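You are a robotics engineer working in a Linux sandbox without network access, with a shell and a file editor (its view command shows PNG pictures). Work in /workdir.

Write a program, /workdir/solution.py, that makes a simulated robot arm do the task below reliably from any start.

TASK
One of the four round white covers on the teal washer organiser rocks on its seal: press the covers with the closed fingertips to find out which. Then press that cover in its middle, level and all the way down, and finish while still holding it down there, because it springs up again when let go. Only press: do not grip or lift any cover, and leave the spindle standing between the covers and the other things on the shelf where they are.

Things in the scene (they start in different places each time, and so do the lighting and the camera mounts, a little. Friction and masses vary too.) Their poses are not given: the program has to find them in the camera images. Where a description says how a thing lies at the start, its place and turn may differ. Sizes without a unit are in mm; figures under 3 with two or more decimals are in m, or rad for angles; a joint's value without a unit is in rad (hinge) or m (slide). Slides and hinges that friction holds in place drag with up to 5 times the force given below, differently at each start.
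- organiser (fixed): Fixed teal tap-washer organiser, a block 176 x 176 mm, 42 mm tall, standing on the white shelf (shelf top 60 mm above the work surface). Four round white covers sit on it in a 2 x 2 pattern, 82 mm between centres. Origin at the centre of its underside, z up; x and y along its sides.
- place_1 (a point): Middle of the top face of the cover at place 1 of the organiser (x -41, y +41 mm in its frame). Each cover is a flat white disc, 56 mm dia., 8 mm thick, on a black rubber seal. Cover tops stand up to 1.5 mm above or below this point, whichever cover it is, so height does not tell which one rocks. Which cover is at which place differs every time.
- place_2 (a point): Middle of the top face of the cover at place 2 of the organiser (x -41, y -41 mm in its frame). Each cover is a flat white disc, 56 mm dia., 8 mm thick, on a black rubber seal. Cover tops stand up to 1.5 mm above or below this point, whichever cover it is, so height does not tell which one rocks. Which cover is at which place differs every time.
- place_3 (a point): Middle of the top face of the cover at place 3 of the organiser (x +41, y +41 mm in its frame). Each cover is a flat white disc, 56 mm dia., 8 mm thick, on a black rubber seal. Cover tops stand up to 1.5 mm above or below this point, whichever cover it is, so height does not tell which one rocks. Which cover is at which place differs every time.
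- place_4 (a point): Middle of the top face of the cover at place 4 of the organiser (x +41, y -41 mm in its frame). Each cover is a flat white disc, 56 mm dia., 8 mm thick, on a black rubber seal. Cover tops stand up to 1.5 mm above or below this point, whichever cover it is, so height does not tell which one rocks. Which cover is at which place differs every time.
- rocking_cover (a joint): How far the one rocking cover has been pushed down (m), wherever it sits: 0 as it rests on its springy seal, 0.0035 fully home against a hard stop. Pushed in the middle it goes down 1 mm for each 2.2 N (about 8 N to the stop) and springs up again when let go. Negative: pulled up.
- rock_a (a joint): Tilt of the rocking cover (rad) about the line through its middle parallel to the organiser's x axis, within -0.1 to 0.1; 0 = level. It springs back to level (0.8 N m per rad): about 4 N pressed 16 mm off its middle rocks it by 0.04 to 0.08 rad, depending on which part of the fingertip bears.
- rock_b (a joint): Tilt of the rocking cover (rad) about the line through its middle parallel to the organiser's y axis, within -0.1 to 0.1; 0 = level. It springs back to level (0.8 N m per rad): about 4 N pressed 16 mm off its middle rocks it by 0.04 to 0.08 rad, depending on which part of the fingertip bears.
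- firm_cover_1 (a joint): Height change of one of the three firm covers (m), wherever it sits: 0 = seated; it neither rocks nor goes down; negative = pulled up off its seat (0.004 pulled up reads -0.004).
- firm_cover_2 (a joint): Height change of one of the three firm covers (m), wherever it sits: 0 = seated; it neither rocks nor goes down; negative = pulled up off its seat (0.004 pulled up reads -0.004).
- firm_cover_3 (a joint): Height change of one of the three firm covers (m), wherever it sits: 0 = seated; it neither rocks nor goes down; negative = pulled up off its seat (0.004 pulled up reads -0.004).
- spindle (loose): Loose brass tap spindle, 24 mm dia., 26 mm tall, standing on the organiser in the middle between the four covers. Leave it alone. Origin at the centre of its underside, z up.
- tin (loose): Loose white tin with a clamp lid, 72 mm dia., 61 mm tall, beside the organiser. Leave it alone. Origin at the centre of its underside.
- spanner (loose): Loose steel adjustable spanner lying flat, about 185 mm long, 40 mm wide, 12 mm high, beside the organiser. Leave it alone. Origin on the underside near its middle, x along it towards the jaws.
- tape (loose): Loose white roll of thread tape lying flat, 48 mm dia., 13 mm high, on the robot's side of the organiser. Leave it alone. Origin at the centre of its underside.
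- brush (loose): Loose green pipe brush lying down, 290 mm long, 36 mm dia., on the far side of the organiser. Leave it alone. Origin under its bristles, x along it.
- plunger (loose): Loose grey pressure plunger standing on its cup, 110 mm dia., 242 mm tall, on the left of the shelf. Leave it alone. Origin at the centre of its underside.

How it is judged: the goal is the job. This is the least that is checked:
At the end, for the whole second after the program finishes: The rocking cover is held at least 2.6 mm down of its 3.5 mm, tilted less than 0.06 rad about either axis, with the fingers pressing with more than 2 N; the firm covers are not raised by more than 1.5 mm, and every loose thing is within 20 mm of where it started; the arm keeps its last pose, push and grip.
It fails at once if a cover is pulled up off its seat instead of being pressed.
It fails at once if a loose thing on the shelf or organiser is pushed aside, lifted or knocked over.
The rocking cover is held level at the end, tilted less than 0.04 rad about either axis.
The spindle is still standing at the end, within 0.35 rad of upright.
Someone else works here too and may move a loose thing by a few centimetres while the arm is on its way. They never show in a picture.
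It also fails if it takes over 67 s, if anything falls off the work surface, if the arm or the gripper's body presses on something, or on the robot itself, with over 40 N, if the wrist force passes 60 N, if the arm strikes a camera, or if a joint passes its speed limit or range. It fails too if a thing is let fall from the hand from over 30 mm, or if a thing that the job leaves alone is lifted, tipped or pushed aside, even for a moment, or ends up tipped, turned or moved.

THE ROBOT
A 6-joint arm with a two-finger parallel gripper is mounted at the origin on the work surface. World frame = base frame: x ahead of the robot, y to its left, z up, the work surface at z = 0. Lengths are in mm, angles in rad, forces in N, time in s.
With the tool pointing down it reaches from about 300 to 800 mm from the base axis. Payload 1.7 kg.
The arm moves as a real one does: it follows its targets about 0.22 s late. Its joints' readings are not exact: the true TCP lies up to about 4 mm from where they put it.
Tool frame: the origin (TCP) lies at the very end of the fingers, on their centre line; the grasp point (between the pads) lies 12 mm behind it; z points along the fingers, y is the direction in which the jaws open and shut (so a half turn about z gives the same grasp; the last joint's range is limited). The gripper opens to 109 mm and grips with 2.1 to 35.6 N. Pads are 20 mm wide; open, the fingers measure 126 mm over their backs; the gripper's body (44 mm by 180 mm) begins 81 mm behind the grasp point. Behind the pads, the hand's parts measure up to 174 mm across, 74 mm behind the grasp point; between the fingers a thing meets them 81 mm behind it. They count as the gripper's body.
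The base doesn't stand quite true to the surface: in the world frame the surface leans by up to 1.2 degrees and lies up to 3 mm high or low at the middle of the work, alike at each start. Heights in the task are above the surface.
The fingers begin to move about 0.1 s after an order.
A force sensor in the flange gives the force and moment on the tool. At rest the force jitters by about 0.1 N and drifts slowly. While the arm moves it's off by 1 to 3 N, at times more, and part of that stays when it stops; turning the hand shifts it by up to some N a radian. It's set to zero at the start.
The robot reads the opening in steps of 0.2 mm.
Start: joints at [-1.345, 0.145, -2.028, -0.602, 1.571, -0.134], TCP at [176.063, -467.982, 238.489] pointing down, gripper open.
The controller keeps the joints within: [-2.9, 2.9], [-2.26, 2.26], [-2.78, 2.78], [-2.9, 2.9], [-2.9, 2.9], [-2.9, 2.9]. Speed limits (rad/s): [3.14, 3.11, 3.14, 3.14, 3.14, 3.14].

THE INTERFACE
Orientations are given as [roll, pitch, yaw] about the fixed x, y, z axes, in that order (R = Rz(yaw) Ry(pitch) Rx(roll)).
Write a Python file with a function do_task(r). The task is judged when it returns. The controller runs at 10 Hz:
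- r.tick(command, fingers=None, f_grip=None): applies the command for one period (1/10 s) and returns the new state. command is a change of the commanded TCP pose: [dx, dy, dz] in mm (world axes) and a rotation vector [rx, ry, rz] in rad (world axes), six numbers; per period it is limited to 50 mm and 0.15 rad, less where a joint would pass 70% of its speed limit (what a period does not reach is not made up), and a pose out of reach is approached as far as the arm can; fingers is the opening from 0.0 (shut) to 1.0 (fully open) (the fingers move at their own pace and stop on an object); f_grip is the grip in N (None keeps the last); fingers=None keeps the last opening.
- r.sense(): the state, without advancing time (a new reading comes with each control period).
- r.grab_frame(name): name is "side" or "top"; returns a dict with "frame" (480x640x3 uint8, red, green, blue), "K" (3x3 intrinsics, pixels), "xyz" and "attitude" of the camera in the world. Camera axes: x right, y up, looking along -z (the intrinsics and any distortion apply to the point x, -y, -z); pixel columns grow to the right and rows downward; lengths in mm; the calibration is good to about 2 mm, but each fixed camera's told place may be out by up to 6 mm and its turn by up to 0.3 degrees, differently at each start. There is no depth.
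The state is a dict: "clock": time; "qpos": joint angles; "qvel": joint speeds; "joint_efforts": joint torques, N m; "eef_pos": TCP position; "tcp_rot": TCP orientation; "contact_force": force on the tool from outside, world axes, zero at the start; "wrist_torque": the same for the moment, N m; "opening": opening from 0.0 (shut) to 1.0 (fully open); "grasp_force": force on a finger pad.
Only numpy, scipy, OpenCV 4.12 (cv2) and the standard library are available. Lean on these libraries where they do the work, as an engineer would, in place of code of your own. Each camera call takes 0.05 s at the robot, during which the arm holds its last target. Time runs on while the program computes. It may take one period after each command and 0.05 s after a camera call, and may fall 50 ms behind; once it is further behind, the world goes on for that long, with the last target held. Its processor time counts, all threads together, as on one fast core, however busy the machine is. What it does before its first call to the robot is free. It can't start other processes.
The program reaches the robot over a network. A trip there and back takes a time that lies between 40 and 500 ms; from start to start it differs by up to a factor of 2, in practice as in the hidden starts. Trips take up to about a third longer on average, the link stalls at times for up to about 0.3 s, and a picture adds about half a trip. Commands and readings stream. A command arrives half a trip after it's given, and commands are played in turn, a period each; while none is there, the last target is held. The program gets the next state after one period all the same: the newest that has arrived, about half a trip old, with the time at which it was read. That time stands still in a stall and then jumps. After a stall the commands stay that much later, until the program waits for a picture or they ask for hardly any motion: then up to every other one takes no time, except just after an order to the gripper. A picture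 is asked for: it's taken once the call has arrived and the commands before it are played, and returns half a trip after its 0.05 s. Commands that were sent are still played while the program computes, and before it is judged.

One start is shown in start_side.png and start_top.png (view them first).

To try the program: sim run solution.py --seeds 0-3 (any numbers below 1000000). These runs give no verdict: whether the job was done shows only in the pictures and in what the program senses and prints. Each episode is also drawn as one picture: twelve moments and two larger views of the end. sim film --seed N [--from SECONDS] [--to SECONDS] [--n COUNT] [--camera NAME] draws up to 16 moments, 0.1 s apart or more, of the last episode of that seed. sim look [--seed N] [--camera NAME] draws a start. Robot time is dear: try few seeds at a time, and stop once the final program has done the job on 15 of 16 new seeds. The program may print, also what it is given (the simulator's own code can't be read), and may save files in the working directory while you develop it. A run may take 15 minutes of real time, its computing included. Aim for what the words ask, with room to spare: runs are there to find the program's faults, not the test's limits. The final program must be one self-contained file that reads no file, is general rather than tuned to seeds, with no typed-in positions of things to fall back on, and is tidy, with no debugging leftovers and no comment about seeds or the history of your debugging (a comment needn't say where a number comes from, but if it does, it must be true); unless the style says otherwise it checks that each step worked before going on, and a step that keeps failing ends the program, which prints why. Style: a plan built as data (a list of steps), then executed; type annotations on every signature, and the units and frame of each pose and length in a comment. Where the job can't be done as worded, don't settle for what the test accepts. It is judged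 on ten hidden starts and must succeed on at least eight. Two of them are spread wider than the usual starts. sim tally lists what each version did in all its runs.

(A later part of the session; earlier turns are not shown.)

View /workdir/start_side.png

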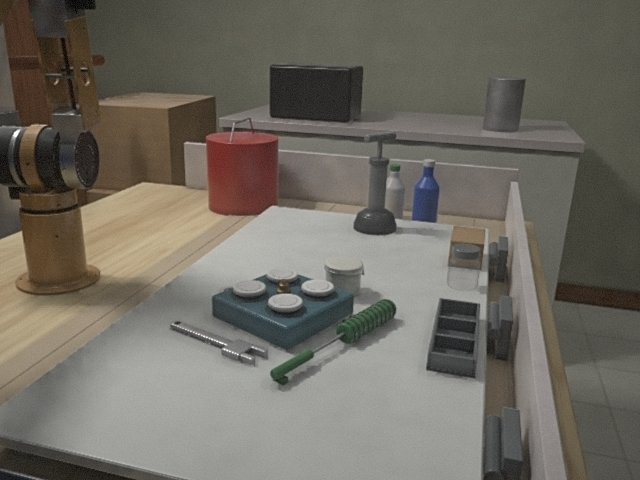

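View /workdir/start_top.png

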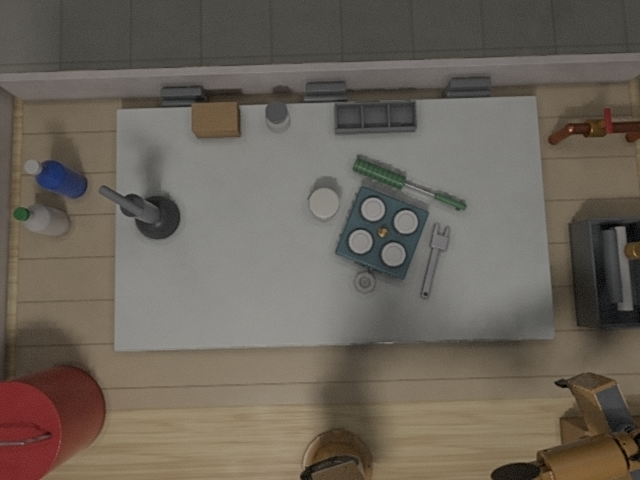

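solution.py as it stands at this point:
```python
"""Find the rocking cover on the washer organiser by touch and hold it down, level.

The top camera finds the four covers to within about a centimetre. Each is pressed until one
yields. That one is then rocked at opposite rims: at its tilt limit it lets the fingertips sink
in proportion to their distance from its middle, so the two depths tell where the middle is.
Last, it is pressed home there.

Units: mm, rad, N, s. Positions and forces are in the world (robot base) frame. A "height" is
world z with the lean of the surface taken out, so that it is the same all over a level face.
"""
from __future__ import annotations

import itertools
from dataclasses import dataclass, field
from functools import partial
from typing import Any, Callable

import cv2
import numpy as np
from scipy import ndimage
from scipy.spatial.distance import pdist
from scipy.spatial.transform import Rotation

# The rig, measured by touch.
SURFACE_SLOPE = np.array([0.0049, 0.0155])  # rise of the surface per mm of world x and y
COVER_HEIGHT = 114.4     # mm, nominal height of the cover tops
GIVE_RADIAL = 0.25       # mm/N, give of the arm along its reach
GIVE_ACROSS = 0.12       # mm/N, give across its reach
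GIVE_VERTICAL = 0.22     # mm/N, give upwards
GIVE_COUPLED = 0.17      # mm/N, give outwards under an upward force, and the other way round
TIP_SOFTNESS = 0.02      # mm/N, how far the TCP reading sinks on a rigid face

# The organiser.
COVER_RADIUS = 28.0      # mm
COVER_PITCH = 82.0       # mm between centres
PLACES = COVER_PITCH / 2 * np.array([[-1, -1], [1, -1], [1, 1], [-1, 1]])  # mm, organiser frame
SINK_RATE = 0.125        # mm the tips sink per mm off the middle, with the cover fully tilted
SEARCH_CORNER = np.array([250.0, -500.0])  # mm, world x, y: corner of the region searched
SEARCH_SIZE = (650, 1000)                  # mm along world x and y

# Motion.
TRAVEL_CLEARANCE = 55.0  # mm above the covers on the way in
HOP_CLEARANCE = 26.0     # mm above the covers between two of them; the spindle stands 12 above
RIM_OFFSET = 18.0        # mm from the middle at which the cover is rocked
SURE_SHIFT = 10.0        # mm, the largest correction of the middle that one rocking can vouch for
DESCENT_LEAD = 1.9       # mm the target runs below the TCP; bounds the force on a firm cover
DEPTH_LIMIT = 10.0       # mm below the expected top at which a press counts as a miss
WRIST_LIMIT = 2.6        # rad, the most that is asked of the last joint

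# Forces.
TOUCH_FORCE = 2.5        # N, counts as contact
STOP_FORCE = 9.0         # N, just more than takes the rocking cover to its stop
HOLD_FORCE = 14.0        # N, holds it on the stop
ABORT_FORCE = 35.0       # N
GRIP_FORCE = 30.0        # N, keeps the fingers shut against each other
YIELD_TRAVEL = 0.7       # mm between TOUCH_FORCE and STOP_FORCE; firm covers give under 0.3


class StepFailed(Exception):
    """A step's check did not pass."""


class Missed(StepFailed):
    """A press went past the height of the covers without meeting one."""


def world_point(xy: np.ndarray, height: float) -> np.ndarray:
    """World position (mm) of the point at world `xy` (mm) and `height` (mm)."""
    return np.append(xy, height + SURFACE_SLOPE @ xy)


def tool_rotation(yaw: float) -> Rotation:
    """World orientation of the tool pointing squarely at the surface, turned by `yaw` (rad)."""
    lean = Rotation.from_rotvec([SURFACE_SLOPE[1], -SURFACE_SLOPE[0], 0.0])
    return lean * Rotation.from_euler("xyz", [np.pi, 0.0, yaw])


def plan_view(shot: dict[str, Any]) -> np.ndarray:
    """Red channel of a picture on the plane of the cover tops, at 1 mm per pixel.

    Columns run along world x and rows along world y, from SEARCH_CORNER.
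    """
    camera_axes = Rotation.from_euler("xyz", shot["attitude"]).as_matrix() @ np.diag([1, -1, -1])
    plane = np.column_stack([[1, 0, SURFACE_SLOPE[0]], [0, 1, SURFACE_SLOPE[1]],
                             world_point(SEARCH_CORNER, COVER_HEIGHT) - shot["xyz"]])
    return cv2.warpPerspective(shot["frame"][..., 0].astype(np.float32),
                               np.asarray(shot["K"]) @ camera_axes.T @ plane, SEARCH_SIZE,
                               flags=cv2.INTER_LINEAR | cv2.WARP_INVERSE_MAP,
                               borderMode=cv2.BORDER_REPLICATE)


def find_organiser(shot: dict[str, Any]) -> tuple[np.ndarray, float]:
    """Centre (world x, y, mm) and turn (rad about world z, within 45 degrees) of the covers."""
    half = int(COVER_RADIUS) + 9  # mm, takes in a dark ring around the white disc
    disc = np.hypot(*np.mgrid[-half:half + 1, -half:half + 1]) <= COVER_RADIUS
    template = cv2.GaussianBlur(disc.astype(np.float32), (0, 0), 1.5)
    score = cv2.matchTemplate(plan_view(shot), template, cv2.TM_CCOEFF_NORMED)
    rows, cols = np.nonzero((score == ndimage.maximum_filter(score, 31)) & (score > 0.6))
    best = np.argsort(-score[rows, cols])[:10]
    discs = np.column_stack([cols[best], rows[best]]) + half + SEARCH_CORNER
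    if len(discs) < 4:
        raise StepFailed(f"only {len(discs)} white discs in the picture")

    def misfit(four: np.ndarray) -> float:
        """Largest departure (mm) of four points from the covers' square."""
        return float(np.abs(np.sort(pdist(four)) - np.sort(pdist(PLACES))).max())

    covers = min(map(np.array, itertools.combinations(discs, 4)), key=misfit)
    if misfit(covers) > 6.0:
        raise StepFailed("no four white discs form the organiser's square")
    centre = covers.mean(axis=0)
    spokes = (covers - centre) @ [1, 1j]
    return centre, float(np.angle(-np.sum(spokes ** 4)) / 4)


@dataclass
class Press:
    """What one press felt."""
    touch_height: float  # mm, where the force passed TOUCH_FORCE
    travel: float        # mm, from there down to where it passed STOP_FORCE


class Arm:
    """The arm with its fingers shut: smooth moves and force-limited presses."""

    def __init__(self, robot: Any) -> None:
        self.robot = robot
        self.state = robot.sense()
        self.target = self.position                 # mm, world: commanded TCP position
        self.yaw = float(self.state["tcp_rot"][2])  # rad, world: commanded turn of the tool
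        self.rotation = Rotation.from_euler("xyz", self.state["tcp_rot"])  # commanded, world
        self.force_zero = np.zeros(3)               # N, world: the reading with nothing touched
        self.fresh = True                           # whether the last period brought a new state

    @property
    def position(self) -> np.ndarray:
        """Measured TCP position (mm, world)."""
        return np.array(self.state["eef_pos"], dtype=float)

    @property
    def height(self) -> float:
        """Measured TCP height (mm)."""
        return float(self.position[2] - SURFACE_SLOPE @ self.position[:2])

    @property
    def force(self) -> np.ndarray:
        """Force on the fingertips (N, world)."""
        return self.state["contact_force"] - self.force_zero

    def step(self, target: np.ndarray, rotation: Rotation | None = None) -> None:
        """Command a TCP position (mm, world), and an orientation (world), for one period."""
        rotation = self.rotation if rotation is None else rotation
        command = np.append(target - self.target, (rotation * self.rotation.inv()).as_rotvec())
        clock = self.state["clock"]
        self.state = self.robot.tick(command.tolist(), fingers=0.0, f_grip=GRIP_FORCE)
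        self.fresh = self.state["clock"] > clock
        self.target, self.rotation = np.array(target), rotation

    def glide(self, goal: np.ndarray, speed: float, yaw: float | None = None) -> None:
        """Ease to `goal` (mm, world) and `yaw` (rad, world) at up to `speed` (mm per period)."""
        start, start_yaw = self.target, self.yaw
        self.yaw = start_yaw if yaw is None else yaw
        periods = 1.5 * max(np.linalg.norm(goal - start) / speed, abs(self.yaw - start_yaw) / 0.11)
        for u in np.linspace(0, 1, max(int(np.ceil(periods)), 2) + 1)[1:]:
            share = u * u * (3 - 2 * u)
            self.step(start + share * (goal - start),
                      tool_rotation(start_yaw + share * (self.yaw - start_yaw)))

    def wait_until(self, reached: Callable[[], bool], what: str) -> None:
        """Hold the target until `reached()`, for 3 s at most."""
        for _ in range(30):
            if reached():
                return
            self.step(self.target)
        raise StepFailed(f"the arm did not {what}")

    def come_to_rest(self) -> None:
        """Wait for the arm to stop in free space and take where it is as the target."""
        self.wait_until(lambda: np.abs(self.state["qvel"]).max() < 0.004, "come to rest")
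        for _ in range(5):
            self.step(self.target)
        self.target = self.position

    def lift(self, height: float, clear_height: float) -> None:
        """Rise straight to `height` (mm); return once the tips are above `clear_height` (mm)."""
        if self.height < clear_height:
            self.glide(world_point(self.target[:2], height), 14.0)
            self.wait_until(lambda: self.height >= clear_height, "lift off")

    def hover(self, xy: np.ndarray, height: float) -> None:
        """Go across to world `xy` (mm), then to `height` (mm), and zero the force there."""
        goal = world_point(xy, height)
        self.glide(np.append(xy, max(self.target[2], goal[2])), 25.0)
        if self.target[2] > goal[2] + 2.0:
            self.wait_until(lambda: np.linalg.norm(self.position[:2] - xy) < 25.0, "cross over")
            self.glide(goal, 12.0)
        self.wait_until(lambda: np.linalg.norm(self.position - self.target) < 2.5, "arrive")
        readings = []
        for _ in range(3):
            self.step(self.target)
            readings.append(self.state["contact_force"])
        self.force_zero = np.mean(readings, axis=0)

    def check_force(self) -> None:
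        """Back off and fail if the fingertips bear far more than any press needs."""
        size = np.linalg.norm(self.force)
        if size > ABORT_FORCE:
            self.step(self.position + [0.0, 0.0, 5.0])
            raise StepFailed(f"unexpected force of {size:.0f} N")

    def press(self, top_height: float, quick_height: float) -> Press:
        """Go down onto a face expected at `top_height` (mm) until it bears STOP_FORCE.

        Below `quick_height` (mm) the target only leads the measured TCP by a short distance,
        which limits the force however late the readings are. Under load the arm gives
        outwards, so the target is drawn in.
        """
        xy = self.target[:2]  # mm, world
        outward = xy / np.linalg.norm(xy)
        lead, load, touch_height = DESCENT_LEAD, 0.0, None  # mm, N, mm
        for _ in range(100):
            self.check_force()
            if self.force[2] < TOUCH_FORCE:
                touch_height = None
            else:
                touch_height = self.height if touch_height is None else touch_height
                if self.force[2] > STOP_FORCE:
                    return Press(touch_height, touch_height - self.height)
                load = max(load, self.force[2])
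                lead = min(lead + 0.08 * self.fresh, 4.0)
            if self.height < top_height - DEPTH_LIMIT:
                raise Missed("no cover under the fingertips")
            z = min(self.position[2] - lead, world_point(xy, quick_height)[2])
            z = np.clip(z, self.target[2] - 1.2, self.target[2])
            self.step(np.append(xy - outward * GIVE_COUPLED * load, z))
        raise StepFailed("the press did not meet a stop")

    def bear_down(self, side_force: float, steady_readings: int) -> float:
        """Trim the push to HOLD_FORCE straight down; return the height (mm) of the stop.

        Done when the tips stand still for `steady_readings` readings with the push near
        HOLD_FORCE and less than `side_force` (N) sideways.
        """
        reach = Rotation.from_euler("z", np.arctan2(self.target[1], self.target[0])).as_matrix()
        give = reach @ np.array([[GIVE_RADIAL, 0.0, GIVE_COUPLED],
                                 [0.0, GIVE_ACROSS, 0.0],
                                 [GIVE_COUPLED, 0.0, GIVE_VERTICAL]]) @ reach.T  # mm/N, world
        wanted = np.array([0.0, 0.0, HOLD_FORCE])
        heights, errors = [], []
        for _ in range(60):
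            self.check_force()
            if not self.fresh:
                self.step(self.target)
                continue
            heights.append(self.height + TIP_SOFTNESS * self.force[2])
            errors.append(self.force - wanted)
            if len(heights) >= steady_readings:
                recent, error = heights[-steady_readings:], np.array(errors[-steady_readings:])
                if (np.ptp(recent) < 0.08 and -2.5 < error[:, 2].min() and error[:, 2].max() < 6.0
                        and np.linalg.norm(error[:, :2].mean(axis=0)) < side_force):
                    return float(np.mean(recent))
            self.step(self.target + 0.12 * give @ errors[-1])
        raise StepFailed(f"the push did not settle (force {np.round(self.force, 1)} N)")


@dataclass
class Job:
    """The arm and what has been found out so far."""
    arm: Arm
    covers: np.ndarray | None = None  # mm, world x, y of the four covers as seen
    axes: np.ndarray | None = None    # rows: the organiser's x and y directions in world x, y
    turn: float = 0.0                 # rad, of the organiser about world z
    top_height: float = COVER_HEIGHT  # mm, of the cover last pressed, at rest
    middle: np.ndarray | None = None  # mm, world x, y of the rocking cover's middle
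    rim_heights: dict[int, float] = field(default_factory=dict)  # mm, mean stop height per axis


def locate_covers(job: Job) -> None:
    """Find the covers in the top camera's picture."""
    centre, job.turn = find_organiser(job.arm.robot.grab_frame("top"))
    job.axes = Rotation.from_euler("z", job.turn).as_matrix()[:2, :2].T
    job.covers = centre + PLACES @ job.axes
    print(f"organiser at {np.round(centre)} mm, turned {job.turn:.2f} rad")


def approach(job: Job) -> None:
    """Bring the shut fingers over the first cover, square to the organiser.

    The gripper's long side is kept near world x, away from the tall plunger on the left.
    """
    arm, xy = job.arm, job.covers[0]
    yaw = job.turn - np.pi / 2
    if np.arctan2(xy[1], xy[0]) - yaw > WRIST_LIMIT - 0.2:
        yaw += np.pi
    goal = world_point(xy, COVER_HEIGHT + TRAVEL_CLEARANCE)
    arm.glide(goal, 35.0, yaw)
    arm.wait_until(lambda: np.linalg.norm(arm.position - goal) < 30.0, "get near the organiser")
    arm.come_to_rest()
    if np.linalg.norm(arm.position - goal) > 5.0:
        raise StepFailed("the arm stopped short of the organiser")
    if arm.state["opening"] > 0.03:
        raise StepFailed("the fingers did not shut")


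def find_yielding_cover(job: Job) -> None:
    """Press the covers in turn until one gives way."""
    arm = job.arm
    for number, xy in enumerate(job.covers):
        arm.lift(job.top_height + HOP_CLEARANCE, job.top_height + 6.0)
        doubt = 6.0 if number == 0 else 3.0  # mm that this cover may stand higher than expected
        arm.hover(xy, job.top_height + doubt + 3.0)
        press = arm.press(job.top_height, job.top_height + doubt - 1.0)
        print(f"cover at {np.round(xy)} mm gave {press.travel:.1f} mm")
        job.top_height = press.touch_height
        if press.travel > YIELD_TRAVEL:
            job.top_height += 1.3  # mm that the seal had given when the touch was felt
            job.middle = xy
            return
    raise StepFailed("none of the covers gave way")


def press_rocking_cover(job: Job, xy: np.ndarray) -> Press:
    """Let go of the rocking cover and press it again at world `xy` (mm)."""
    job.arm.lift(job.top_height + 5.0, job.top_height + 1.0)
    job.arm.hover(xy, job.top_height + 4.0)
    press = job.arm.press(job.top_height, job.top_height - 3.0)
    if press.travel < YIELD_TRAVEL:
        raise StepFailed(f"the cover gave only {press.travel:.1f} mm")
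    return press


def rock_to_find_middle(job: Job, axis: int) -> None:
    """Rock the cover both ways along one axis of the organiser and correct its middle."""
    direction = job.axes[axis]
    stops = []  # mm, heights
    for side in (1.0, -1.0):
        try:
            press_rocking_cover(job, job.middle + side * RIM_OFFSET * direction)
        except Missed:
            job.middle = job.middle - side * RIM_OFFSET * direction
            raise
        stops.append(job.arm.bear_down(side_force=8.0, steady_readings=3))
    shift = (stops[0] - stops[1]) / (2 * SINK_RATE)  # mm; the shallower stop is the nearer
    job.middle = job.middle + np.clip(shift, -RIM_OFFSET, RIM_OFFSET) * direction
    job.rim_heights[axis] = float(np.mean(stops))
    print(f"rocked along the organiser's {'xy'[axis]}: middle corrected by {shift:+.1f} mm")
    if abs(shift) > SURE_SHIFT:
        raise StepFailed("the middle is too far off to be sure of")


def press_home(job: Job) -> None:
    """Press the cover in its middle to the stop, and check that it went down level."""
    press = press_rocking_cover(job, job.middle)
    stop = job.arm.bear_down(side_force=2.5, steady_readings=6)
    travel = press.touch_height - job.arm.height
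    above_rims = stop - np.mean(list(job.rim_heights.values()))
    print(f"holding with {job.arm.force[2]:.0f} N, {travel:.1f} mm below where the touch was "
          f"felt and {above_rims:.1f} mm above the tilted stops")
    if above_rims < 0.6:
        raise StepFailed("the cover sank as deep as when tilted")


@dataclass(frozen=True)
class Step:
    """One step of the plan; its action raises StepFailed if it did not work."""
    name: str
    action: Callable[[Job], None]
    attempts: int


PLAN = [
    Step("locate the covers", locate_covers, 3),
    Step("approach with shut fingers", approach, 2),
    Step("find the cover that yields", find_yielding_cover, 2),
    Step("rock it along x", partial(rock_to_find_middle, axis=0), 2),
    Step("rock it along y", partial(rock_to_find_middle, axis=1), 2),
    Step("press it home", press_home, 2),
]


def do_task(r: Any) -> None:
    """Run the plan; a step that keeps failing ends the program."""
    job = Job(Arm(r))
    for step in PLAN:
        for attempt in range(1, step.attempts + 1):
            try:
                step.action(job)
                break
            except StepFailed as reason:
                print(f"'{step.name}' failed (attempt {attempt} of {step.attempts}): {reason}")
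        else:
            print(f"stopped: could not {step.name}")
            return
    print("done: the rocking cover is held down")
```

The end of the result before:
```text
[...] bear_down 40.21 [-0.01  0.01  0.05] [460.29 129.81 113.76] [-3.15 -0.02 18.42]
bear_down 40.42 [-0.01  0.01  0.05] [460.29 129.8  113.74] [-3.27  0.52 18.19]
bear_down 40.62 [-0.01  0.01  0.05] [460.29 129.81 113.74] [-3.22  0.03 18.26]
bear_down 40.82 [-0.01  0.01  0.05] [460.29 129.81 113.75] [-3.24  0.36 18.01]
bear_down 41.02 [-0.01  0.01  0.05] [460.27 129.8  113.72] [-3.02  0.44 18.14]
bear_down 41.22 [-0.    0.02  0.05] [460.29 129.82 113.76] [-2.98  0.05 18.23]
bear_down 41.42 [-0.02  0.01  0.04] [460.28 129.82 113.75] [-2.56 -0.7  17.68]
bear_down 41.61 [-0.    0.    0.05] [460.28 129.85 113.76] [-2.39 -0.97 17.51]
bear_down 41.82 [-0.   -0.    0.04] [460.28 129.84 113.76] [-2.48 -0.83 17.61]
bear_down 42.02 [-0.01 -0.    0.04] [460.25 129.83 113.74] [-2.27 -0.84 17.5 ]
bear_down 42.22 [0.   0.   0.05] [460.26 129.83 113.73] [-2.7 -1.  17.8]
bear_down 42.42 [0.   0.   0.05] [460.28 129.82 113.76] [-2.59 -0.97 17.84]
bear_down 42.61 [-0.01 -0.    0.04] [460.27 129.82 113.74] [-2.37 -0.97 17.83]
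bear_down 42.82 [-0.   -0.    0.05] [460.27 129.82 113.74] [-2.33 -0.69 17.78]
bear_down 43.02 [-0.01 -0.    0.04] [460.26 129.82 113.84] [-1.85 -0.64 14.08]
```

```bash
cd /workdir; python3 - <<'E'
s=open('solution.py').read()
def rep(a,b):
    global s
    assert s.count(a)==1,a
    s=s.replace(a,b)
def between(a,b,new):
    global s
    i=s.index(a); j=s.index(b,i); s=s[:i]+new+s[j:]
between("The top camera finds","Units:",'''The top camera finds the four covers to within about a centimetre. Each is pressed until one
yields. That one is then rocked lightly at opposite rims: the further from its middle, the deeper
the same force takes the fingertips, so the two depths tell where the middle is. Last, it is
pressed home there.

''')
between("SINK_RATE =","SEARCH_CORNER",'''SEAL_GIVE = 0.65         # mm/N, of the rocking cover under a push at RIM_OFFSET
SEAL_SIDE_GIVE = 0.07    # mm/N, how much more it tilts down there under a drag away from its middle
SINK_RATE = 0.11         # mm deeper for each mm further from its middle, at GAUGE_FORCE
''')
rep("SURE_SHIFT = 10.0 ","SURE_SHIFT = 4.0  ")
between("STOP_FORCE =","ABORT_FORCE",'''GAUGE_FORCE = 4.0        # N, at which depths are compared
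ROCK_FORCE = 6.0         # N, ends a rocking press before the cover bottoms out
STOP_FORCE = 9.0         # N, just more than takes the rocking cover to its stop
HOLD_FORCE = 14.0        # N, holds it on the stop
''')
between("@dataclass\nclass Press:","class Arm:",'''@dataclass
class Press:
    """What one press felt, reading by reading, from TOUCH_FORCE on."""
    heights: np.ndarray  # mm
    forces: np.ndarray   # N, world, on the fingertips

    @property
    def travel(self) -> float:
        """How far (mm) the face gave way."""
        return float(self.heights[0] - self.heights[-1])

    def gauge_height(self, outward: np.ndarray) -> float:
        """Height (mm) of the rocking cover at GAUGE_FORCE with no sideways drag.

        `outward` is the direction (world x, y) from the cover's middle to the fingertips.
        """
        springy = self.forces[:, 2] < ROCK_FORCE + 1.0
        if not springy.any():
            raise StepFailed("no reading while the cover was giving way")
        forces = self.forces[springy]
        return float(np.mean(self.heights[springy] + SEAL_GIVE * (forces[:, 2] - GAUGE_FORCE)
                             - SEAL_SIDE_GIVE * forces[:, :2] @ outward))


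''')
rep(''', then to `height` (mm), and zero the force there."""''',''', then down to `height` (mm)."""''')
between("        readings = []\n","    def check_force","\n")
between("    def press(self","@dataclass\nclass Job",'''    def press(self, top_height: float, quick_height: float, end_force: float) -> Press:
        """Go down onto a face expected at `top_height` (mm) until it bears `end_force` (N).

        Below `quick_height` (mm) the target only leads the measured TCP by a short distance,
        which limits the force however late the readings are. Under load the arm gives
        outwards, so the target is drawn in.
        """
        trace = []  # rows: height (mm), force as read (N, world)
        for _ in range(3):
            self.step(self.target)
            trace.append([self.height, *self.state["contact_force"]])
        self.force_zero = np.mean(trace, axis=0)[1:]
        xy = self.target[:2]  # mm, world
        outward = xy / np.linalg.norm(xy)
        lead, load = DESCENT_LEAD, 0.0  # mm, N
        for _ in range(100):
            z = min(self.position[2] - lead, world_point(xy, quick_height)[2])
            z = np.clip(z, self.target[2] - 1.2, self.target[2])
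            self.step(np.append(xy - outward * GIVE_COUPLED * load, z))
            if not self.fresh:
                continue
            self.check_force()
            trace.append([self.height, *self.state["contact_force"]])
            if self.force[2] > end_force:
                return self.summarise(np.array(trace))
            if self.force[2] > TOUCH_FORCE:
                lead, load = min(lead + 0.08, 4.0), max(load, self.force[2])
            if self.height < top_height - DEPTH_LIMIT:
                raise Missed("no cover under the fingertips")
        raise StepFailed(f"the press did not reach {end_force:.0f} N")

    def summarise(self, trace: np.ndarray) -> Press:
        """Cut the contact out of a press's trace and zero the force on the descent before it."""
        heights, readings = trace[:, 0], trace[:, 1:]  # mm; N, world
        touch = np.flatnonzero(readings[:, 2] - self.force_zero[2] < TOUCH_FORCE)[-1] + 1
        free = heights > heights[touch - 1] + 2.5
        free[:3] = True
        self.force_zero = readings[free].mean(axis=0)
        return Press(heights[touch:], readings[touch:] - self.force_zero)

    def bear_down(self) -> None:
        """Trim the push towards HOLD_FORCE, straight down, until the tips stand on a stop."""
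        reach = Rotation.from_euler("z", np.arctan2(self.target[1], self.target[0])).as_matrix()
        give = reach @ np.array([[GIVE_RADIAL, 0.0, GIVE_COUPLED],
                                 [0.0, GIVE_ACROSS, 0.0],
                                 [GIVE_COUPLED, 0.0, GIVE_VERTICAL]]) @ reach.T  # mm/N, world
        heights, forces = deque(maxlen=8), deque(maxlen=8)  # mm; N, world
        for _ in range(50):
            error = self.force - [0.0, 0.0, HOLD_FORCE]
            self.step(self.target + 0.12 * self.fresh * give @ error)
            if not self.fresh:
                continue
            self.check_force()
            heights.append(self.height)
            forces.append(self.force)
            push = np.mean(forces, axis=0)
            if (len(heights) == heights.maxlen and np.ptp(heights) < 0.15
                    and min(force[2] for force in forces) > HOLD_FORCE - 3.0
                    and np.linalg.norm(push[:2]) < 0.25 * push[2]):
                return
        raise StepFailed(f"the push did not settle (force {np.round(self.force, 1)} N)")


''')
rep("TIP_SOFTNESS = 0.02      # mm/N, how far the TCP reading sinks on a rigid face\n","")
rep("import itertools\n","import itertools\nfrom collections import deque\n")
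rep("# mm, mean stop height per axis","# mm, at GAUGE_FORCE, per axis")
rep("job.top_height + doubt - 1.0)","job.top_height + doubt - 1.0, STOP_FORCE)")
rep("job.top_height = press.touch_height","job.top_height = float(press.heights[0])")
between("def press_rocking_cover","@dataclass(frozen",'''def press_rocking_cover(job: Job, xy: np.ndarray, end_force: float) -> Press:
    """Let go of the rocking cover and press it again at world `xy` (mm), to `end_force` (N)."""
    job.arm.lift(job.top_height + 5.0, job.top_height + 1.0)
    job.arm.hover(xy, job.top_height + 4.0)
    return job.arm.press(job.top_height, job.top_height - 2.0, end_force)


def rock_to_find_middle(job: Job, axis: int) -> None:
    """Rock the cover both ways along one axis of the organiser and correct its middle."""
    direction = job.axes[axis]
    heights = []  # mm
    for outward in (direction, -direction):
        try:
            press = press_rocking_cover(job, job.middle + RIM_OFFSET * outward, ROCK_FORCE)
        except Missed:
            job.middle = job.middle - RIM_OFFSET * outward
            raise
        heights.append(press.gauge_height(outward))
    shift = (heights[0] - heights[1]) / (2 * SINK_RATE)  # mm; the higher side is the nearer
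    job.middle = job.middle + np.clip(shift, -14.0, 14.0) * direction
    job.rim_heights[axis] = float(np.mean(heights))
    print(f"rocked along the organiser's {'xy'[axis]}: middle corrected by {shift:+.1f} mm")
    if abs(shift) > SURE_SHIFT:
        raise StepFailed("the two sides do not balance yet")


def press_home(job: Job) -> None:
    """Press the cover in its middle to the stop, and check that it went down without rocking."""
    press = press_rocking_cover(job, job.middle, STOP_FORCE)
    job.arm.bear_down()
    depth = job.top_height - job.arm.height  # mm
    above_rims = press.gauge_height(np.zeros(2)) - np.mean(list(job.rim_heights.values()))  # mm
    print(f"holding with {job.arm.force[2]:.0f} N, about {depth:.1f} mm down; at "
          f"{GAUGE_FORCE:.0f} N it stood {above_rims:.1f} mm higher than when rocked")
    if press.heights[0] - job.arm.height < YIELD_TRAVEL:
        raise StepFailed("the cover did not go down")
    if above_rims < 0.15:
        raise StepFailed("the cover was as soft as at its rim, so it may be tilted")


''')
rep("axis=0), 2)","axis=0), 3)");rep("axis=1), 2)","axis=1), 3)")
open('solution.py','w').write(s)
E
cat solution.py tail.py > dev.py; sim run dev.py --seeds 0-2;  sim run dev.py --seeds 6-7
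```

```text
seed 0: ran (41.83 s)
  peaks (forces smoothed over 0.04 s; joint_speed as a share of its limit): {'wrist_N': 23.07, 'joint_speed': 0.43}
  printed:
    organiser at [537.   6.] mm, turned -0.53 rad
    cover at [481.  -8.] mm gave 0.0 mm
    cover at [552. -50.] mm gave 2.3 mm
    rocked along the organiser's x: middle corrected by -0.9 mm
    rocked along the organiser's y: middle corrected by -4.4 mm
    'rock it along y' failed (attempt 1 of 3): the two sides do not balance yet
    rocked along the organiser's y: middle corrected by +0.6 mm
    holding with 15 N, about 3.7 mm down; at 4 N it stood 0.7 mm higher than when rocked
    done: the rocking cover is held down
    DEV end t=38.9 hold [  3.6  -2.4  15.4 113.1] [  3.6  -2.4  15.4 113.1] 4345_116
seed 1: ran (44.03 s)
  peaks (forces smoothed over 0.04 s; joint_speed as a share of its limit): {'wrist_N': 18.61, 'joint_speed': 0.28}
  printed:
    organiser at [577. 177.] mm, turned 0.26 rad
    cover at [548. 127.] mm gave 0.0 mm
    cover at [627. 148.] mm gave 0.0 mm
    cover at [606. 227.] mm gave 2.6 mm
    rocked along the organiser's x: middle corrected by +3.1 mm
    rocked along the organiser's y: middle corrected by -9.4 mm
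    'rock it along y' failed (attempt 1 of 3): the two sides do not balance yet
    rocked along the organiser's y: middle corrected by -2.9 mm
    holding with 13 N, about 3.4 mm down; at 4 N it stood 1.1 mm higher than when rocked
    done: the rocking cover is held down
    DEV end t=41.2 hold [  0.3   1.1  13.5 117.3] [-1.000e-01  1.200e+00  1.390e+01  1.173e+02] 4169_218
seed 2: ran (46.62 s)
  peaks (forces smoothed over 0.04 s; joint_speed as a share of its limit): {'wrist_N': 18.45, 'joint_speed': 0.32}
  printed:
    organiser at [572. -70.] mm, turned -0.06 rad
    cover at [ 528. -108.] mm gave 0.1 mm
    cover at [ 610. -113.] mm gave 0.1 mm
    cover at [615. -31.] mm gave 2.3 mm
    rocked along the organiser's x: middle corrected by -3.8 mm
    rocked along the organiser's y: middle corrected by -4.5 mm
    'rock it along y' failed (attempt 1 of 3): the two sides do not balance yet
    rocked along the organiser's y: middle corrected by -0.9 mm
    holding with 14 N, about 3.7 mm down; at 4 N it stood 0.9 mm higher than when rocked
    done: the rocking cover is held down
    DEV end t=43.7 hold [ -0.2  -1.2  14.  112.9] [ -0.4  -1.5  13.9 112.9] 4283_387
seed 0 drawn, picture: /workdir/pics/film_18_0.png
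seed 1 drawn, picture: /workdir/pics/film_18_1.png
seed 2 drawn, picture: /workdir/pics/film_18_2.png
3 run
seed 6: ran (34.79 s)
  peaks (forces smoothed over 0.04 s; joint_speed as a share of its limit): {'wrist_N': 21.69, 'joint_speed': 0.32}
  printed:
    organiser at [524. -71.] mm, turned -0.11 rad
    cover at [ 478. -107.] mm gave 0.0 mm
    cover at [ 560. -116.] mm gave 2.7 mm
    rocked along the organiser's x: middle corrected by +0.6 mm
    rocked along the organiser's y: middle corrected by +0.5 mm
    holding with 13 N, about 4.0 mm down; at 4 N it stood 1.1 mm higher than when rocked
    done: the rocking cover is held down
    DEV end t=31.9 hold [  0.3   0.   12.6 109.9] [ 1.100e+00 -1.000e-01  1.230e+01  1.099e+02] 4541_78
seed 7: ran (36.14 s)
  peaks (forces smoothed over 0.04 s; joint_speed as a share of its limit): {'wrist_N': 20.55, 'joint_speed': 0.43}
  printed:
    organiser at [509. 107.] mm, turned -0.54 rad
    cover at [453.  93.] mm gave 0.1 mm
    cover at [523.  51.] mm gave 0.1 mm
    cover at [565. 121.] mm gave 2.1 mm
    rocked along the organiser's x: middle corrected by +3.6 mm
    rocked along the organiser's y: middle corrected by +2.0 mm
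    holding with 15 N, about 3.4 mm down; at 4 N it stood 0.4 mm higher than when rocked
    done: the rocking cover is held down
    DEV end t=33.3 hold [  0.2  -1.1  15.1 114.3] [ 1.000e-01 -1.400e+00  1.520e+01  1.143e+02] 4138_127
seed 6 drawn, picture: /workdir/pics/film_20_6.png
seed 7 drawn, picture: /workdir/pics/film_20_7.png
2 run
```

```bash
cd /workdir; python3 - <<'E'
s=open('solution.py').read()
def rep(a,b):
    global s
    assert s.count(a)==1,a
    s=s.replace(a,b)
def between(a,b,new):
    global s
    i=s.index(a); j=s.index(b,i); s=s[:i]+new+s[j:]
between("PLACES =","SEAL_GIVE","")
between("WRIST_LIMIT =","\n\n# Forces","TOOL_YAW = -np.pi / 2    # rad, world: the gripper's long side along x, clear of the tall plunger")
between("def find_organiser","    half =",'''def find_covers(shot: dict[str, Any]) -> np.ndarray:
    """Middles of the four covers (mm, world x, y), in order round the organiser."""
''')
rep("np.sort(pdist(PLACES))","COVER_PITCH * np.sqrt([1, 1, 1, 1, 2, 2])")
rep('''        return float(np.abs(np.sort(pdist(four)) - COVER_PITCH * np.sqrt([1, 1, 1, 1, 2, 2])).max())
''','''        sides_and_diagonals = COVER_PITCH * np.sqrt([1, 1, 1, 1, 2, 2])
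        return float(np.abs(np.sort(pdist(four)) - sides_and_diagonals).max())
''')
between("    centre = covers.mean","\n\n@dataclass",'''    spokes = covers - covers.mean(axis=0)
    return covers[np.argsort(np.arctan2(spokes[:, 1], spokes[:, 0]))]
''')
between("    axes: np","    top_height: float = C","")
between("    centre, job.turn","    goal = world_point(xy, COVER",'''    job.covers = find_covers(job.arm.robot.grab_frame("top"))


def approach(job: Job) -> None:
    """Bring the shut fingers over the first cover, square to the surface."""
    arm, xy = job.arm, job.covers[0]
''')
rep("35.0, yaw)","35.0, TOOL_YAW)")
rep('''        self.target = self.position

''','''        self.target = self.position
        self.rotation = Rotation.from_euler("xyz", self.state["tcp_rot"])

''')
rep('''    if arm.state["opening"]''','''    if (arm.rotation * tool_rotation(TOOL_YAW).inv()).magnitude() > 0.02:
        raise StepFailed("the hand is not square to the surface")
    if arm.state["opening"]''')
rep("along one axis of the organiser and","along world x (`axis` 0) or y (1) and")
rep("job.axes[axis]","np.eye(2)[axis]")
rep("along the organiser's {'xy'","along {'xy'")
open('solution.py','w').write(s)
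E
cat solution.py; awk 'length>100' solution.py; sim run solution.py --seeds 100-103
```

```text
"""Find the rocking cover on the washer organiser by touch and hold it down, level.

The top camera finds the four covers to within about a centimetre. Each is pressed until one
yields. That one is then rocked lightly at opposite rims: the further from its middle, the deeper
the same force takes the fingertips, so the two depths tell where the middle is. Last, it is
pressed home there.

Units: mm, rad, N, s. Positions and forces are in the world (robot base) frame. A "height" is
world z with the lean of the surface taken out, so that it is the same all over a level face.
"""
from __future__ import annotations

import itertools
from collections import deque
from dataclasses import dataclass, field
from functools import partial
from typing import Any, Callable

import cv2
import numpy as np
from scipy import ndimage
from scipy.spatial.distance import pdist
from scipy.spatial.transform import Rotation

# The rig, measured by touch.
SURFACE_SLOPE = np.array([0.0049, 0.0155])  # rise of the surface per mm of world x and y
COVER_HEIGHT = 114.4     # mm, nominal height of the cover tops
GIVE_RADIAL = 0.25       # mm/N, give of the arm along its reach
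GIVE_ACROSS = 0.12       # mm/N, give across its reach
GIVE_VERTICAL = 0.22     # mm/N, give upwards
GIVE_COUPLED = 0.17      # mm/N, give outwards under an upward force, and the other way round

# The organiser.
COVER_RADIUS = 28.0      # mm
COVER_PITCH = 82.0       # mm between centres
SEAL_GIVE = 0.65         # mm/N, of the rocking cover under a push at RIM_OFFSET
SEAL_SIDE_GIVE = 0.07    # mm/N, how much more it tilts down there under a drag away from its middle
SINK_RATE = 0.11         # mm deeper for each mm further from its middle, at GAUGE_FORCE
SEARCH_CORNER = np.array([250.0, -500.0])  # mm, world x, y: corner of the region searched
SEARCH_SIZE = (650, 1000)                  # mm along world x and y

# Motion.
TRAVEL_CLEARANCE = 55.0  # mm above the covers on the way in
HOP_CLEARANCE = 26.0     # mm above the covers between two of them; the spindle stands 12 above
RIM_OFFSET = 18.0        # mm from the middle at which the cover is rocked
SURE_SHIFT = 4.0         # mm, the largest correction of the middle that one rocking can vouch for
DESCENT_LEAD = 1.9       # mm the target runs below the TCP; bounds the force on a firm cover
DEPTH_LIMIT = 10.0       # mm below the expected top at which a press counts as a miss
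TOOL_YAW = -np.pi / 2    # rad, world: the gripper's long side along x, clear of the tall plunger

# Forces.
TOUCH_FORCE = 2.5        # N, counts as contact
GAUGE_FORCE = 4.0        # N, at which depths are compared
ROCK_FORCE = 6.0         # N, ends a rocking press before the cover bottoms out
STOP_FORCE = 9.0         # N, just more than takes the rocking cover to its stop
HOLD_FORCE = 14.0        # N, holds it on the stop
ABORT_FORCE = 35.0       # N
GRIP_FORCE = 30.0        # N, keeps the fingers shut against each other
YIELD_TRAVEL = 0.7       # mm between TOUCH_FORCE and STOP_FORCE; firm covers give under 0.3


class StepFailed(Exception):
    """A step's check did not pass."""


class Missed(StepFailed):
    """A press went past the height of the covers without meeting one."""


def world_point(xy: np.ndarray, height: float) -> np.ndarray:
    """World position (mm) of the point at world `xy` (mm) and `height` (mm)."""
    return np.append(xy, height + SURFACE_SLOPE @ xy)


def tool_rotation(yaw: float) -> Rotation:
    """World orientation of the tool pointing squarely at the surface, turned by `yaw` (rad)."""
    lean = Rotation.from_rotvec([SURFACE_SLOPE[1], -SURFACE_SLOPE[0], 0.0])
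    return lean * Rotation.from_euler("xyz", [np.pi, 0.0, yaw])


def plan_view(shot: dict[str, Any]) -> np.ndarray:
    """Red channel of a picture on the plane of the cover tops, at 1 mm per pixel.

    Columns run along world x and rows along world y, from SEARCH_CORNER.
    """
    camera_axes = Rotation.from_euler("xyz", shot["attitude"]).as_matrix() @ np.diag([1, -1, -1])
    plane = np.column_stack([[1, 0, SURFACE_SLOPE[0]], [0, 1, SURFACE_SLOPE[1]],
                             world_point(SEARCH_CORNER, COVER_HEIGHT) - shot["xyz"]])
    return cv2.warpPerspective(shot["frame"][..., 0].astype(np.float32),
                               np.asarray(shot["K"]) @ camera_axes.T @ plane, SEARCH_SIZE,
                               flags=cv2.INTER_LINEAR | cv2.WARP_INVERSE_MAP,
                               borderMode=cv2.BORDER_REPLICATE)


def find_covers(shot: dict[str, Any]) -> np.ndarray:
    """Middles of the four covers (mm, world x, y), in order round the organiser."""
    half = int(COVER_RADIUS) + 9  # mm, takes in a dark ring around the white disc
    disc = np.hypot(*np.mgrid[-half:half + 1, -half:half + 1]) <= COVER_RADIUS
    template = cv2.GaussianBlur(disc.astype(np.float32), (0, 0), 1.5)
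    score = cv2.matchTemplate(plan_view(shot), template, cv2.TM_CCOEFF_NORMED)
    rows, cols = np.nonzero((score == ndimage.maximum_filter(score, 31)) & (score > 0.6))
    best = np.argsort(-score[rows, cols])[:10]
    discs = np.column_stack([cols[best], rows[best]]) + half + SEARCH_CORNER
    if len(discs) < 4:
        raise StepFailed(f"only {len(discs)} white discs in the picture")

    def misfit(four: np.ndarray) -> float:
        """Largest departure (mm) of four points from the covers' square."""
        sides_and_diagonals = COVER_PITCH * np.sqrt([1, 1, 1, 1, 2, 2])
        return float(np.abs(np.sort(pdist(four)) - sides_and_diagonals).max())

    covers = min(map(np.array, itertools.combinations(discs, 4)), key=misfit)
    if misfit(covers) > 6.0:
        raise StepFailed("no four white discs form the organiser's square")
    spokes = covers - covers.mean(axis=0)
    return covers[np.argsort(np.arctan2(spokes[:, 1], spokes[:, 0]))]


@dataclass
class Press:
    """What one press felt, reading by reading, from TOUCH_FORCE on."""
    heights: np.ndarray  # mm
    forces: np.ndarray   # N, world, on the fingertips

    @property
    def travel(self) -> float:
        """How far (mm) the face gave way."""
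        return float(self.heights[0] - self.heights[-1])

    def gauge_height(self, outward: np.ndarray) -> float:
        """Height (mm) of the rocking cover at GAUGE_FORCE with no sideways drag.

        `outward` is the direction (world x, y) from the cover's middle to the fingertips.
        """
        springy = self.forces[:, 2] < ROCK_FORCE + 1.0
        if not springy.any():
            raise StepFailed("no reading while the cover was giving way")
        forces = self.forces[springy]
        return float(np.mean(self.heights[springy] + SEAL_GIVE * (forces[:, 2] - GAUGE_FORCE)
                             - SEAL_SIDE_GIVE * forces[:, :2] @ outward))


class Arm:
    """The arm with its fingers shut: smooth moves and force-limited presses."""

    def __init__(self, robot: Any) -> None:
        self.robot = robot
        self.state = robot.sense()
        self.target = self.position                 # mm, world: commanded TCP position
        self.yaw = float(self.state["tcp_rot"][2])  # rad, world: commanded turn of the tool
        self.rotation = Rotation.from_euler("xyz", self.state["tcp_rot"])  # commanded, world
        self.force_zero = np.zeros(3)               # N, world: the reading with nothing touched
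        self.fresh = True                           # whether the last period brought a new state

    @property
    def position(self) -> np.ndarray:
        """Measured TCP position (mm, world)."""
        return np.array(self.state["eef_pos"], dtype=float)

    @property
    def height(self) -> float:
        """Measured TCP height (mm)."""
        return float(self.position[2] - SURFACE_SLOPE @ self.position[:2])

    @property
    def force(self) -> np.ndarray:
        """Force on the fingertips (N, world)."""
        return self.state["contact_force"] - self.force_zero

    def step(self, target: np.ndarray, rotation: Rotation | None = None) -> None:
        """Command a TCP position (mm, world), and an orientation (world), for one period."""
        rotation = self.rotation if rotation is None else rotation
        command = np.append(target - self.target, (rotation * self.rotation.inv()).as_rotvec())
        clock = self.state["clock"]
        self.state = self.robot.tick(command.tolist(), fingers=0.0, f_grip=GRIP_FORCE)
        self.fresh = self.state["clock"] > clock
        self.target, self.rotation = np.array(target), rotation

    def glide(self, goal: np.ndarray, speed: float, yaw: float | None = None) -> None:
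        """Ease to `goal` (mm, world) and `yaw` (rad, world) at up to `speed` (mm per period)."""
        start, start_yaw = self.target, self.yaw
        self.yaw = start_yaw if yaw is None else yaw
        periods = 1.5 * max(np.linalg.norm(goal - start) / speed, abs(self.yaw - start_yaw) / 0.11)
        for u in np.linspace(0, 1, max(int(np.ceil(periods)), 2) + 1)[1:]:
            share = u * u * (3 - 2 * u)
            self.step(start + share * (goal - start),
                      tool_rotation(start_yaw + share * (self.yaw - start_yaw)))

    def wait_until(self, reached: Callable[[], bool], what: str) -> None:
        """Hold the target until `reached()`, for 3 s at most."""
        for _ in range(30):
            if reached():
                return
            self.step(self.target)
        raise StepFailed(f"the arm did not {what}")

    def come_to_rest(self) -> None:
        """Wait for the arm to stop in free space and take where it is as the target."""
        self.wait_until(lambda: np.abs(self.state["qvel"]).max() < 0.004, "come to rest")
        for _ in range(5):
            self.step(self.target)
        self.target = self.position
        self.rotation = Rotation.from_euler("xyz", self.state["tcp_rot"])

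    def lift(self, height: float, clear_height: float) -> None:
        """Rise straight to `height` (mm); return once the tips are above `clear_height` (mm)."""
        if self.height < clear_height:
            self.glide(world_point(self.target[:2], height), 14.0)
            self.wait_until(lambda: self.height >= clear_height, "lift off")

    def hover(self, xy: np.ndarray, height: float) -> None:
        """Go across to world `xy` (mm), then down to `height` (mm)."""
        goal = world_point(xy, height)
        self.glide(np.append(xy, max(self.target[2], goal[2])), 25.0)
        if self.target[2] > goal[2] + 2.0:
            self.wait_until(lambda: np.linalg.norm(self.position[:2] - xy) < 25.0, "cross over")
            self.glide(goal, 12.0)
        self.wait_until(lambda: np.linalg.norm(self.position - self.target) < 2.5, "arrive")

    def check_force(self) -> None:
        """Back off and fail if the fingertips bear far more than any press needs."""
        size = np.linalg.norm(self.force)
        if size > ABORT_FORCE:
            self.step(self.position + [0.0, 0.0, 5.0])
            raise StepFailed(f"unexpected force of {size:.0f} N")

    def press(self, top_height: float, quick_height: float, end_force: float) -> Press:
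        """Go down onto a face expected at `top_height` (mm) until it bears `end_force` (N).

        Below `quick_height` (mm) the target only leads the measured TCP by a short distance,
        which limits the force however late the readings are. Under load the arm gives
        outwards, so the target is drawn in.
        """
        trace = []  # rows: height (mm), force as read (N, world)
        for _ in range(3):
            self.step(self.target)
            trace.append([self.height, *self.state["contact_force"]])
        self.force_zero = np.mean(trace, axis=0)[1:]
        xy = self.target[:2]  # mm, world
        outward = xy / np.linalg.norm(xy)
        lead, load = DESCENT_LEAD, 0.0  # mm, N
        for _ in range(100):
            z = min(self.position[2] - lead, world_point(xy, quick_height)[2])
            z = np.clip(z, self.target[2] - 1.2, self.target[2])
            self.step(np.append(xy - outward * GIVE_COUPLED * load, z))
            if not self.fresh:
                continue
            self.check_force()
            trace.append([self.height, *self.state["contact_force"]])
            if self.force[2] > end_force:
                return self.summarise(np.array(trace))
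            if self.force[2] > TOUCH_FORCE:
                lead, load = min(lead + 0.08, 4.0), max(load, self.force[2])
            if self.height < top_height - DEPTH_LIMIT:
                raise Missed("no cover under the fingertips")
        raise StepFailed(f"the press did not reach {end_force:.0f} N")

    def summarise(self, trace: np.ndarray) -> Press:
        """Cut the contact out of a press's trace and zero the force on the descent before it."""
        heights, readings = trace[:, 0], trace[:, 1:]  # mm; N, world
        touch = np.flatnonzero(readings[:, 2] - self.force_zero[2] < TOUCH_FORCE)[-1] + 1
        free = heights > heights[touch - 1] + 2.5
        free[:3] = True
        self.force_zero = readings[free].mean(axis=0)
        return Press(heights[touch:], readings[touch:] - self.force_zero)

    def bear_down(self) -> None:
        """Trim the push towards HOLD_FORCE, straight down, until the tips stand on a stop."""
        reach = Rotation.from_euler("z", np.arctan2(self.target[1], self.target[0])).as_matrix()
        give = reach @ np.array([[GIVE_RADIAL, 0.0, GIVE_COUPLED],
                                 [0.0, GIVE_ACROSS, 0.0],
                                 [GIVE_COUPLED, 0.0, GIVE_VERTICAL]]) @ reach.T  # mm/N, world
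        heights, forces = deque(maxlen=8), deque(maxlen=8)  # mm; N, world
        for _ in range(50):
            error = self.force - [0.0, 0.0, HOLD_FORCE]
            self.step(self.target + 0.12 * self.fresh * give @ error)
            if not self.fresh:
                continue
            self.check_force()
            heights.append(self.height)
            forces.append(self.force)
            push = np.mean(forces, axis=0)
            if (len(heights) == heights.maxlen and np.ptp(heights) < 0.15
                    and min(force[2] for force in forces) > HOLD_FORCE - 3.0
                    and np.linalg.norm(push[:2]) < 0.25 * push[2]):
                return
        raise StepFailed(f"the push did not settle (force {np.round(self.force, 1)} N)")


@dataclass
class Job:
    """The arm and what has been found out so far."""
    arm: Arm
    covers: np.ndarray | None = None  # mm, world x, y of the four covers as seen
    top_height: float = COVER_HEIGHT  # mm, of the cover last pressed, at rest
    middle: np.ndarray | None = None  # mm, world x, y of the rocking cover's middle
    rim_heights: dict[int, float] = field(default_factory=dict)  # mm, at GAUGE_FORCE, per axis


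def locate_covers(job: Job) -> None:
    """Find the covers in the top camera's picture."""
    job.covers = find_covers(job.arm.robot.grab_frame("top"))


def approach(job: Job) -> None:
    """Bring the shut fingers over the first cover, square to the surface."""
    arm, xy = job.arm, job.covers[0]
    goal = world_point(xy, COVER_HEIGHT + TRAVEL_CLEARANCE)
    arm.glide(goal, 35.0, TOOL_YAW)
    arm.wait_until(lambda: np.linalg.norm(arm.position - goal) < 30.0, "get near the organiser")
    arm.come_to_rest()
    if np.linalg.norm(arm.position - goal) > 5.0:
        raise StepFailed("the arm stopped short of the organiser")
    if (arm.rotation * tool_rotation(TOOL_YAW).inv()).magnitude() > 0.02:
        raise StepFailed("the hand is not square to the surface")
    if arm.state["opening"] > 0.03:
        raise StepFailed("the fingers did not shut")


def find_yielding_cover(job: Job) -> None:
    """Press the covers in turn until one gives way."""
    arm = job.arm
    for number, xy in enumerate(job.covers):
        arm.lift(job.top_height + HOP_CLEARANCE, job.top_height + 6.0)
        doubt = 6.0 if number == 0 else 3.0  # mm that this cover may stand higher than expected
        arm.hover(xy, job.top_height + doubt + 3.0)
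        press = arm.press(job.top_height, job.top_height + doubt - 1.0, STOP_FORCE)
        print(f"cover at {np.round(xy)} mm gave {press.travel:.1f} mm")
        job.top_height = float(press.heights[0])
        if press.travel > YIELD_TRAVEL:
            job.top_height += 1.3  # mm that the seal had given when the touch was felt
            job.middle = xy
            return
    raise StepFailed("none of the covers gave way")


def press_rocking_cover(job: Job, xy: np.ndarray, end_force: float) -> Press:
    """Let go of the rocking cover and press it again at world `xy` (mm), to `end_force` (N)."""
    job.arm.lift(job.top_height + 5.0, job.top_height + 1.0)
    job.arm.hover(xy, job.top_height + 4.0)
    return job.arm.press(job.top_height, job.top_height - 2.0, end_force)


def rock_to_find_middle(job: Job, axis: int) -> None:
    """Rock the cover both ways along world x (`axis` 0) or y (1) and correct its middle."""
    direction = np.eye(2)[axis]
    heights = []  # mm
    for outward in (direction, -direction):
        try:
            press = press_rocking_cover(job, job.middle + RIM_OFFSET * outward, ROCK_FORCE)
        except Missed:
            job.middle = job.middle - RIM_OFFSET * outward
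            raise
        heights.append(press.gauge_height(outward))
    shift = (heights[0] - heights[1]) / (2 * SINK_RATE)  # mm; the higher side is the nearer
    job.middle = job.middle + np.clip(shift, -14.0, 14.0) * direction
    job.rim_heights[axis] = float(np.mean(heights))
    print(f"rocked along {'xy'[axis]}: middle corrected by {shift:+.1f} mm")
    if abs(shift) > SURE_SHIFT:
        raise StepFailed("the two sides do not balance yet")


def press_home(job: Job) -> None:
    """Press the cover in its middle to the stop, and check that it went down without rocking."""
    press = press_rocking_cover(job, job.middle, STOP_FORCE)
    job.arm.bear_down()
    depth = job.top_height - job.arm.height  # mm
    above_rims = press.gauge_height(np.zeros(2)) - np.mean(list(job.rim_heights.values()))  # mm
    print(f"holding with {job.arm.force[2]:.0f} N, about {depth:.1f} mm down; at "
          f"{GAUGE_FORCE:.0f} N it stood {above_rims:.1f} mm higher than when rocked")
    if press.heights[0] - job.arm.height < YIELD_TRAVEL:
        raise StepFailed("the cover did not go down")
    if above_rims < 0.15:
        raise StepFailed("the cover was as soft as at its rim, so it may be tilted")


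@dataclass(frozen=True)
class Step:
    """One step of the plan; its action raises StepFailed if it did not work."""
    name: str
    action: Callable[[Job], None]
    attempts: int


PLAN = [
    Step("locate the covers", locate_covers, 3),
    Step("approach with shut fingers", approach, 2),
    Step("find the cover that yields", find_yielding_cover, 2),
    Step("rock it along x", partial(rock_to_find_middle, axis=0), 3),
    Step("rock it along y", partial(rock_to_find_middle, axis=1), 3),
    Step("press it home", press_home, 2),
]


def do_task(r: Any) -> None:
    """Run the plan; a step that keeps failing ends the program."""
    job = Job(Arm(r))
    for step in PLAN:
        for attempt in range(1, step.attempts + 1):
            try:
                step.action(job)
                break
            except StepFailed as reason:
                print(f"'{step.name}' failed (attempt {attempt} of {step.attempts}): {reason}")
        else:
            print(f"stopped: could not {step.name}")
            return
    print("done: the rocking cover is held down")
seed 100: ran (33.24 s)
  peaks (forces smoothed over 0.04 s; joint_speed as a share of its limit): {'wrist_N': 18.9, 'joint_speed': 0.3}
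  printed:
    cover at [524. -96.] mm gave 0.0 mm
    cover at [ 596. -136.] mm gave 2.4 mm
    rocked along x: middle corrected by +2.1 mm
    rocked along y: middle corrected by +4.0 mm
    holding with 13 N, about 3.8 mm down; at 4 N it stood 0.7 mm higher than when rocked
    done: the rocking cover is held down
seed 101: ran (39.93 s)
  peaks (forces smoothed over 0.04 s; joint_speed as a share of its limit): {'wrist_N': 20.9, 'joint_speed': 0.31}
  printed:
    cover at [562.  16.] mm gave 0.0 mm
    cover at [642.  36.] mm gave 0.0 mm
    cover at [622. 115.] mm gave 0.1 mm
    cover at [543.  96.] mm gave 2.4 mm
    rocked along x: middle corrected by +0.1 mm
    rocked along y: middle corrected by -2.1 mm
    holding with 16 N, about 3.8 mm down; at 4 N it stood 0.7 mm higher than when rocked
    done: the rocking cover is held down
seed 102: ran (42.98 s)
  peaks (forces smoothed over 0.04 s; joint_speed as a share of its limit): {'wrist_N': 18.67, 'joint_speed': 0.31}
  printed:
    cover at [506. -70.] mm gave 0.1 mm
    cover at [586. -90.] mm gave 0.0 mm
    cover at [604.  -9.] mm gave 2.7 mm
    rocked along x: middle corrected by -2.1 mm
    rocked along y: middle corrected by -7.7 mm
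    'rock it along y' failed (attempt 1 of 3): the two sides do not balance yet
    rocked along y: middle corrected by -1.0 mm
    holding with 15 N, about 4.0 mm down; at 4 N it stood 1.0 mm higher than when rocked
    done: the rocking cover is held down
seed 103: ran (42.49 s)
  peaks (forces smoothed over 0.04 s; joint_speed as a share of its limit): {'wrist_N': 19.54, 'joint_speed': 0.32}
  printed:
    cover at [477. -99.] mm gave 3.0 mm
    rocked along x: middle corrected by -0.8 mm
    rocked along y: middle corrected by -9.2 mm
    'rock it along y' failed (attempt 1 of 3): the two sides do not balance yet
    rocked along y: middle corrected by -4.5 mm
    'rock it along y' failed (attempt 2 of 3): the two sides do not balance yet
    rocked along y: middle corrected by +3.2 mm
    holding with 14 N, about 3.8 mm down; at 4 N it stood 0.9 mm higher than when rocked
    done: the rocking cover is held down
seed 100 drawn, picture: /workdir/pics/film_24_100.png
seed 101 drawn, picture: /workdir/pics/film_24_101.png
seed 102 drawn, picture: /workdir/pics/film_24_102.png
seed 103 drawn, picture: /workdir/pics/film_24_103.png
4 run
```

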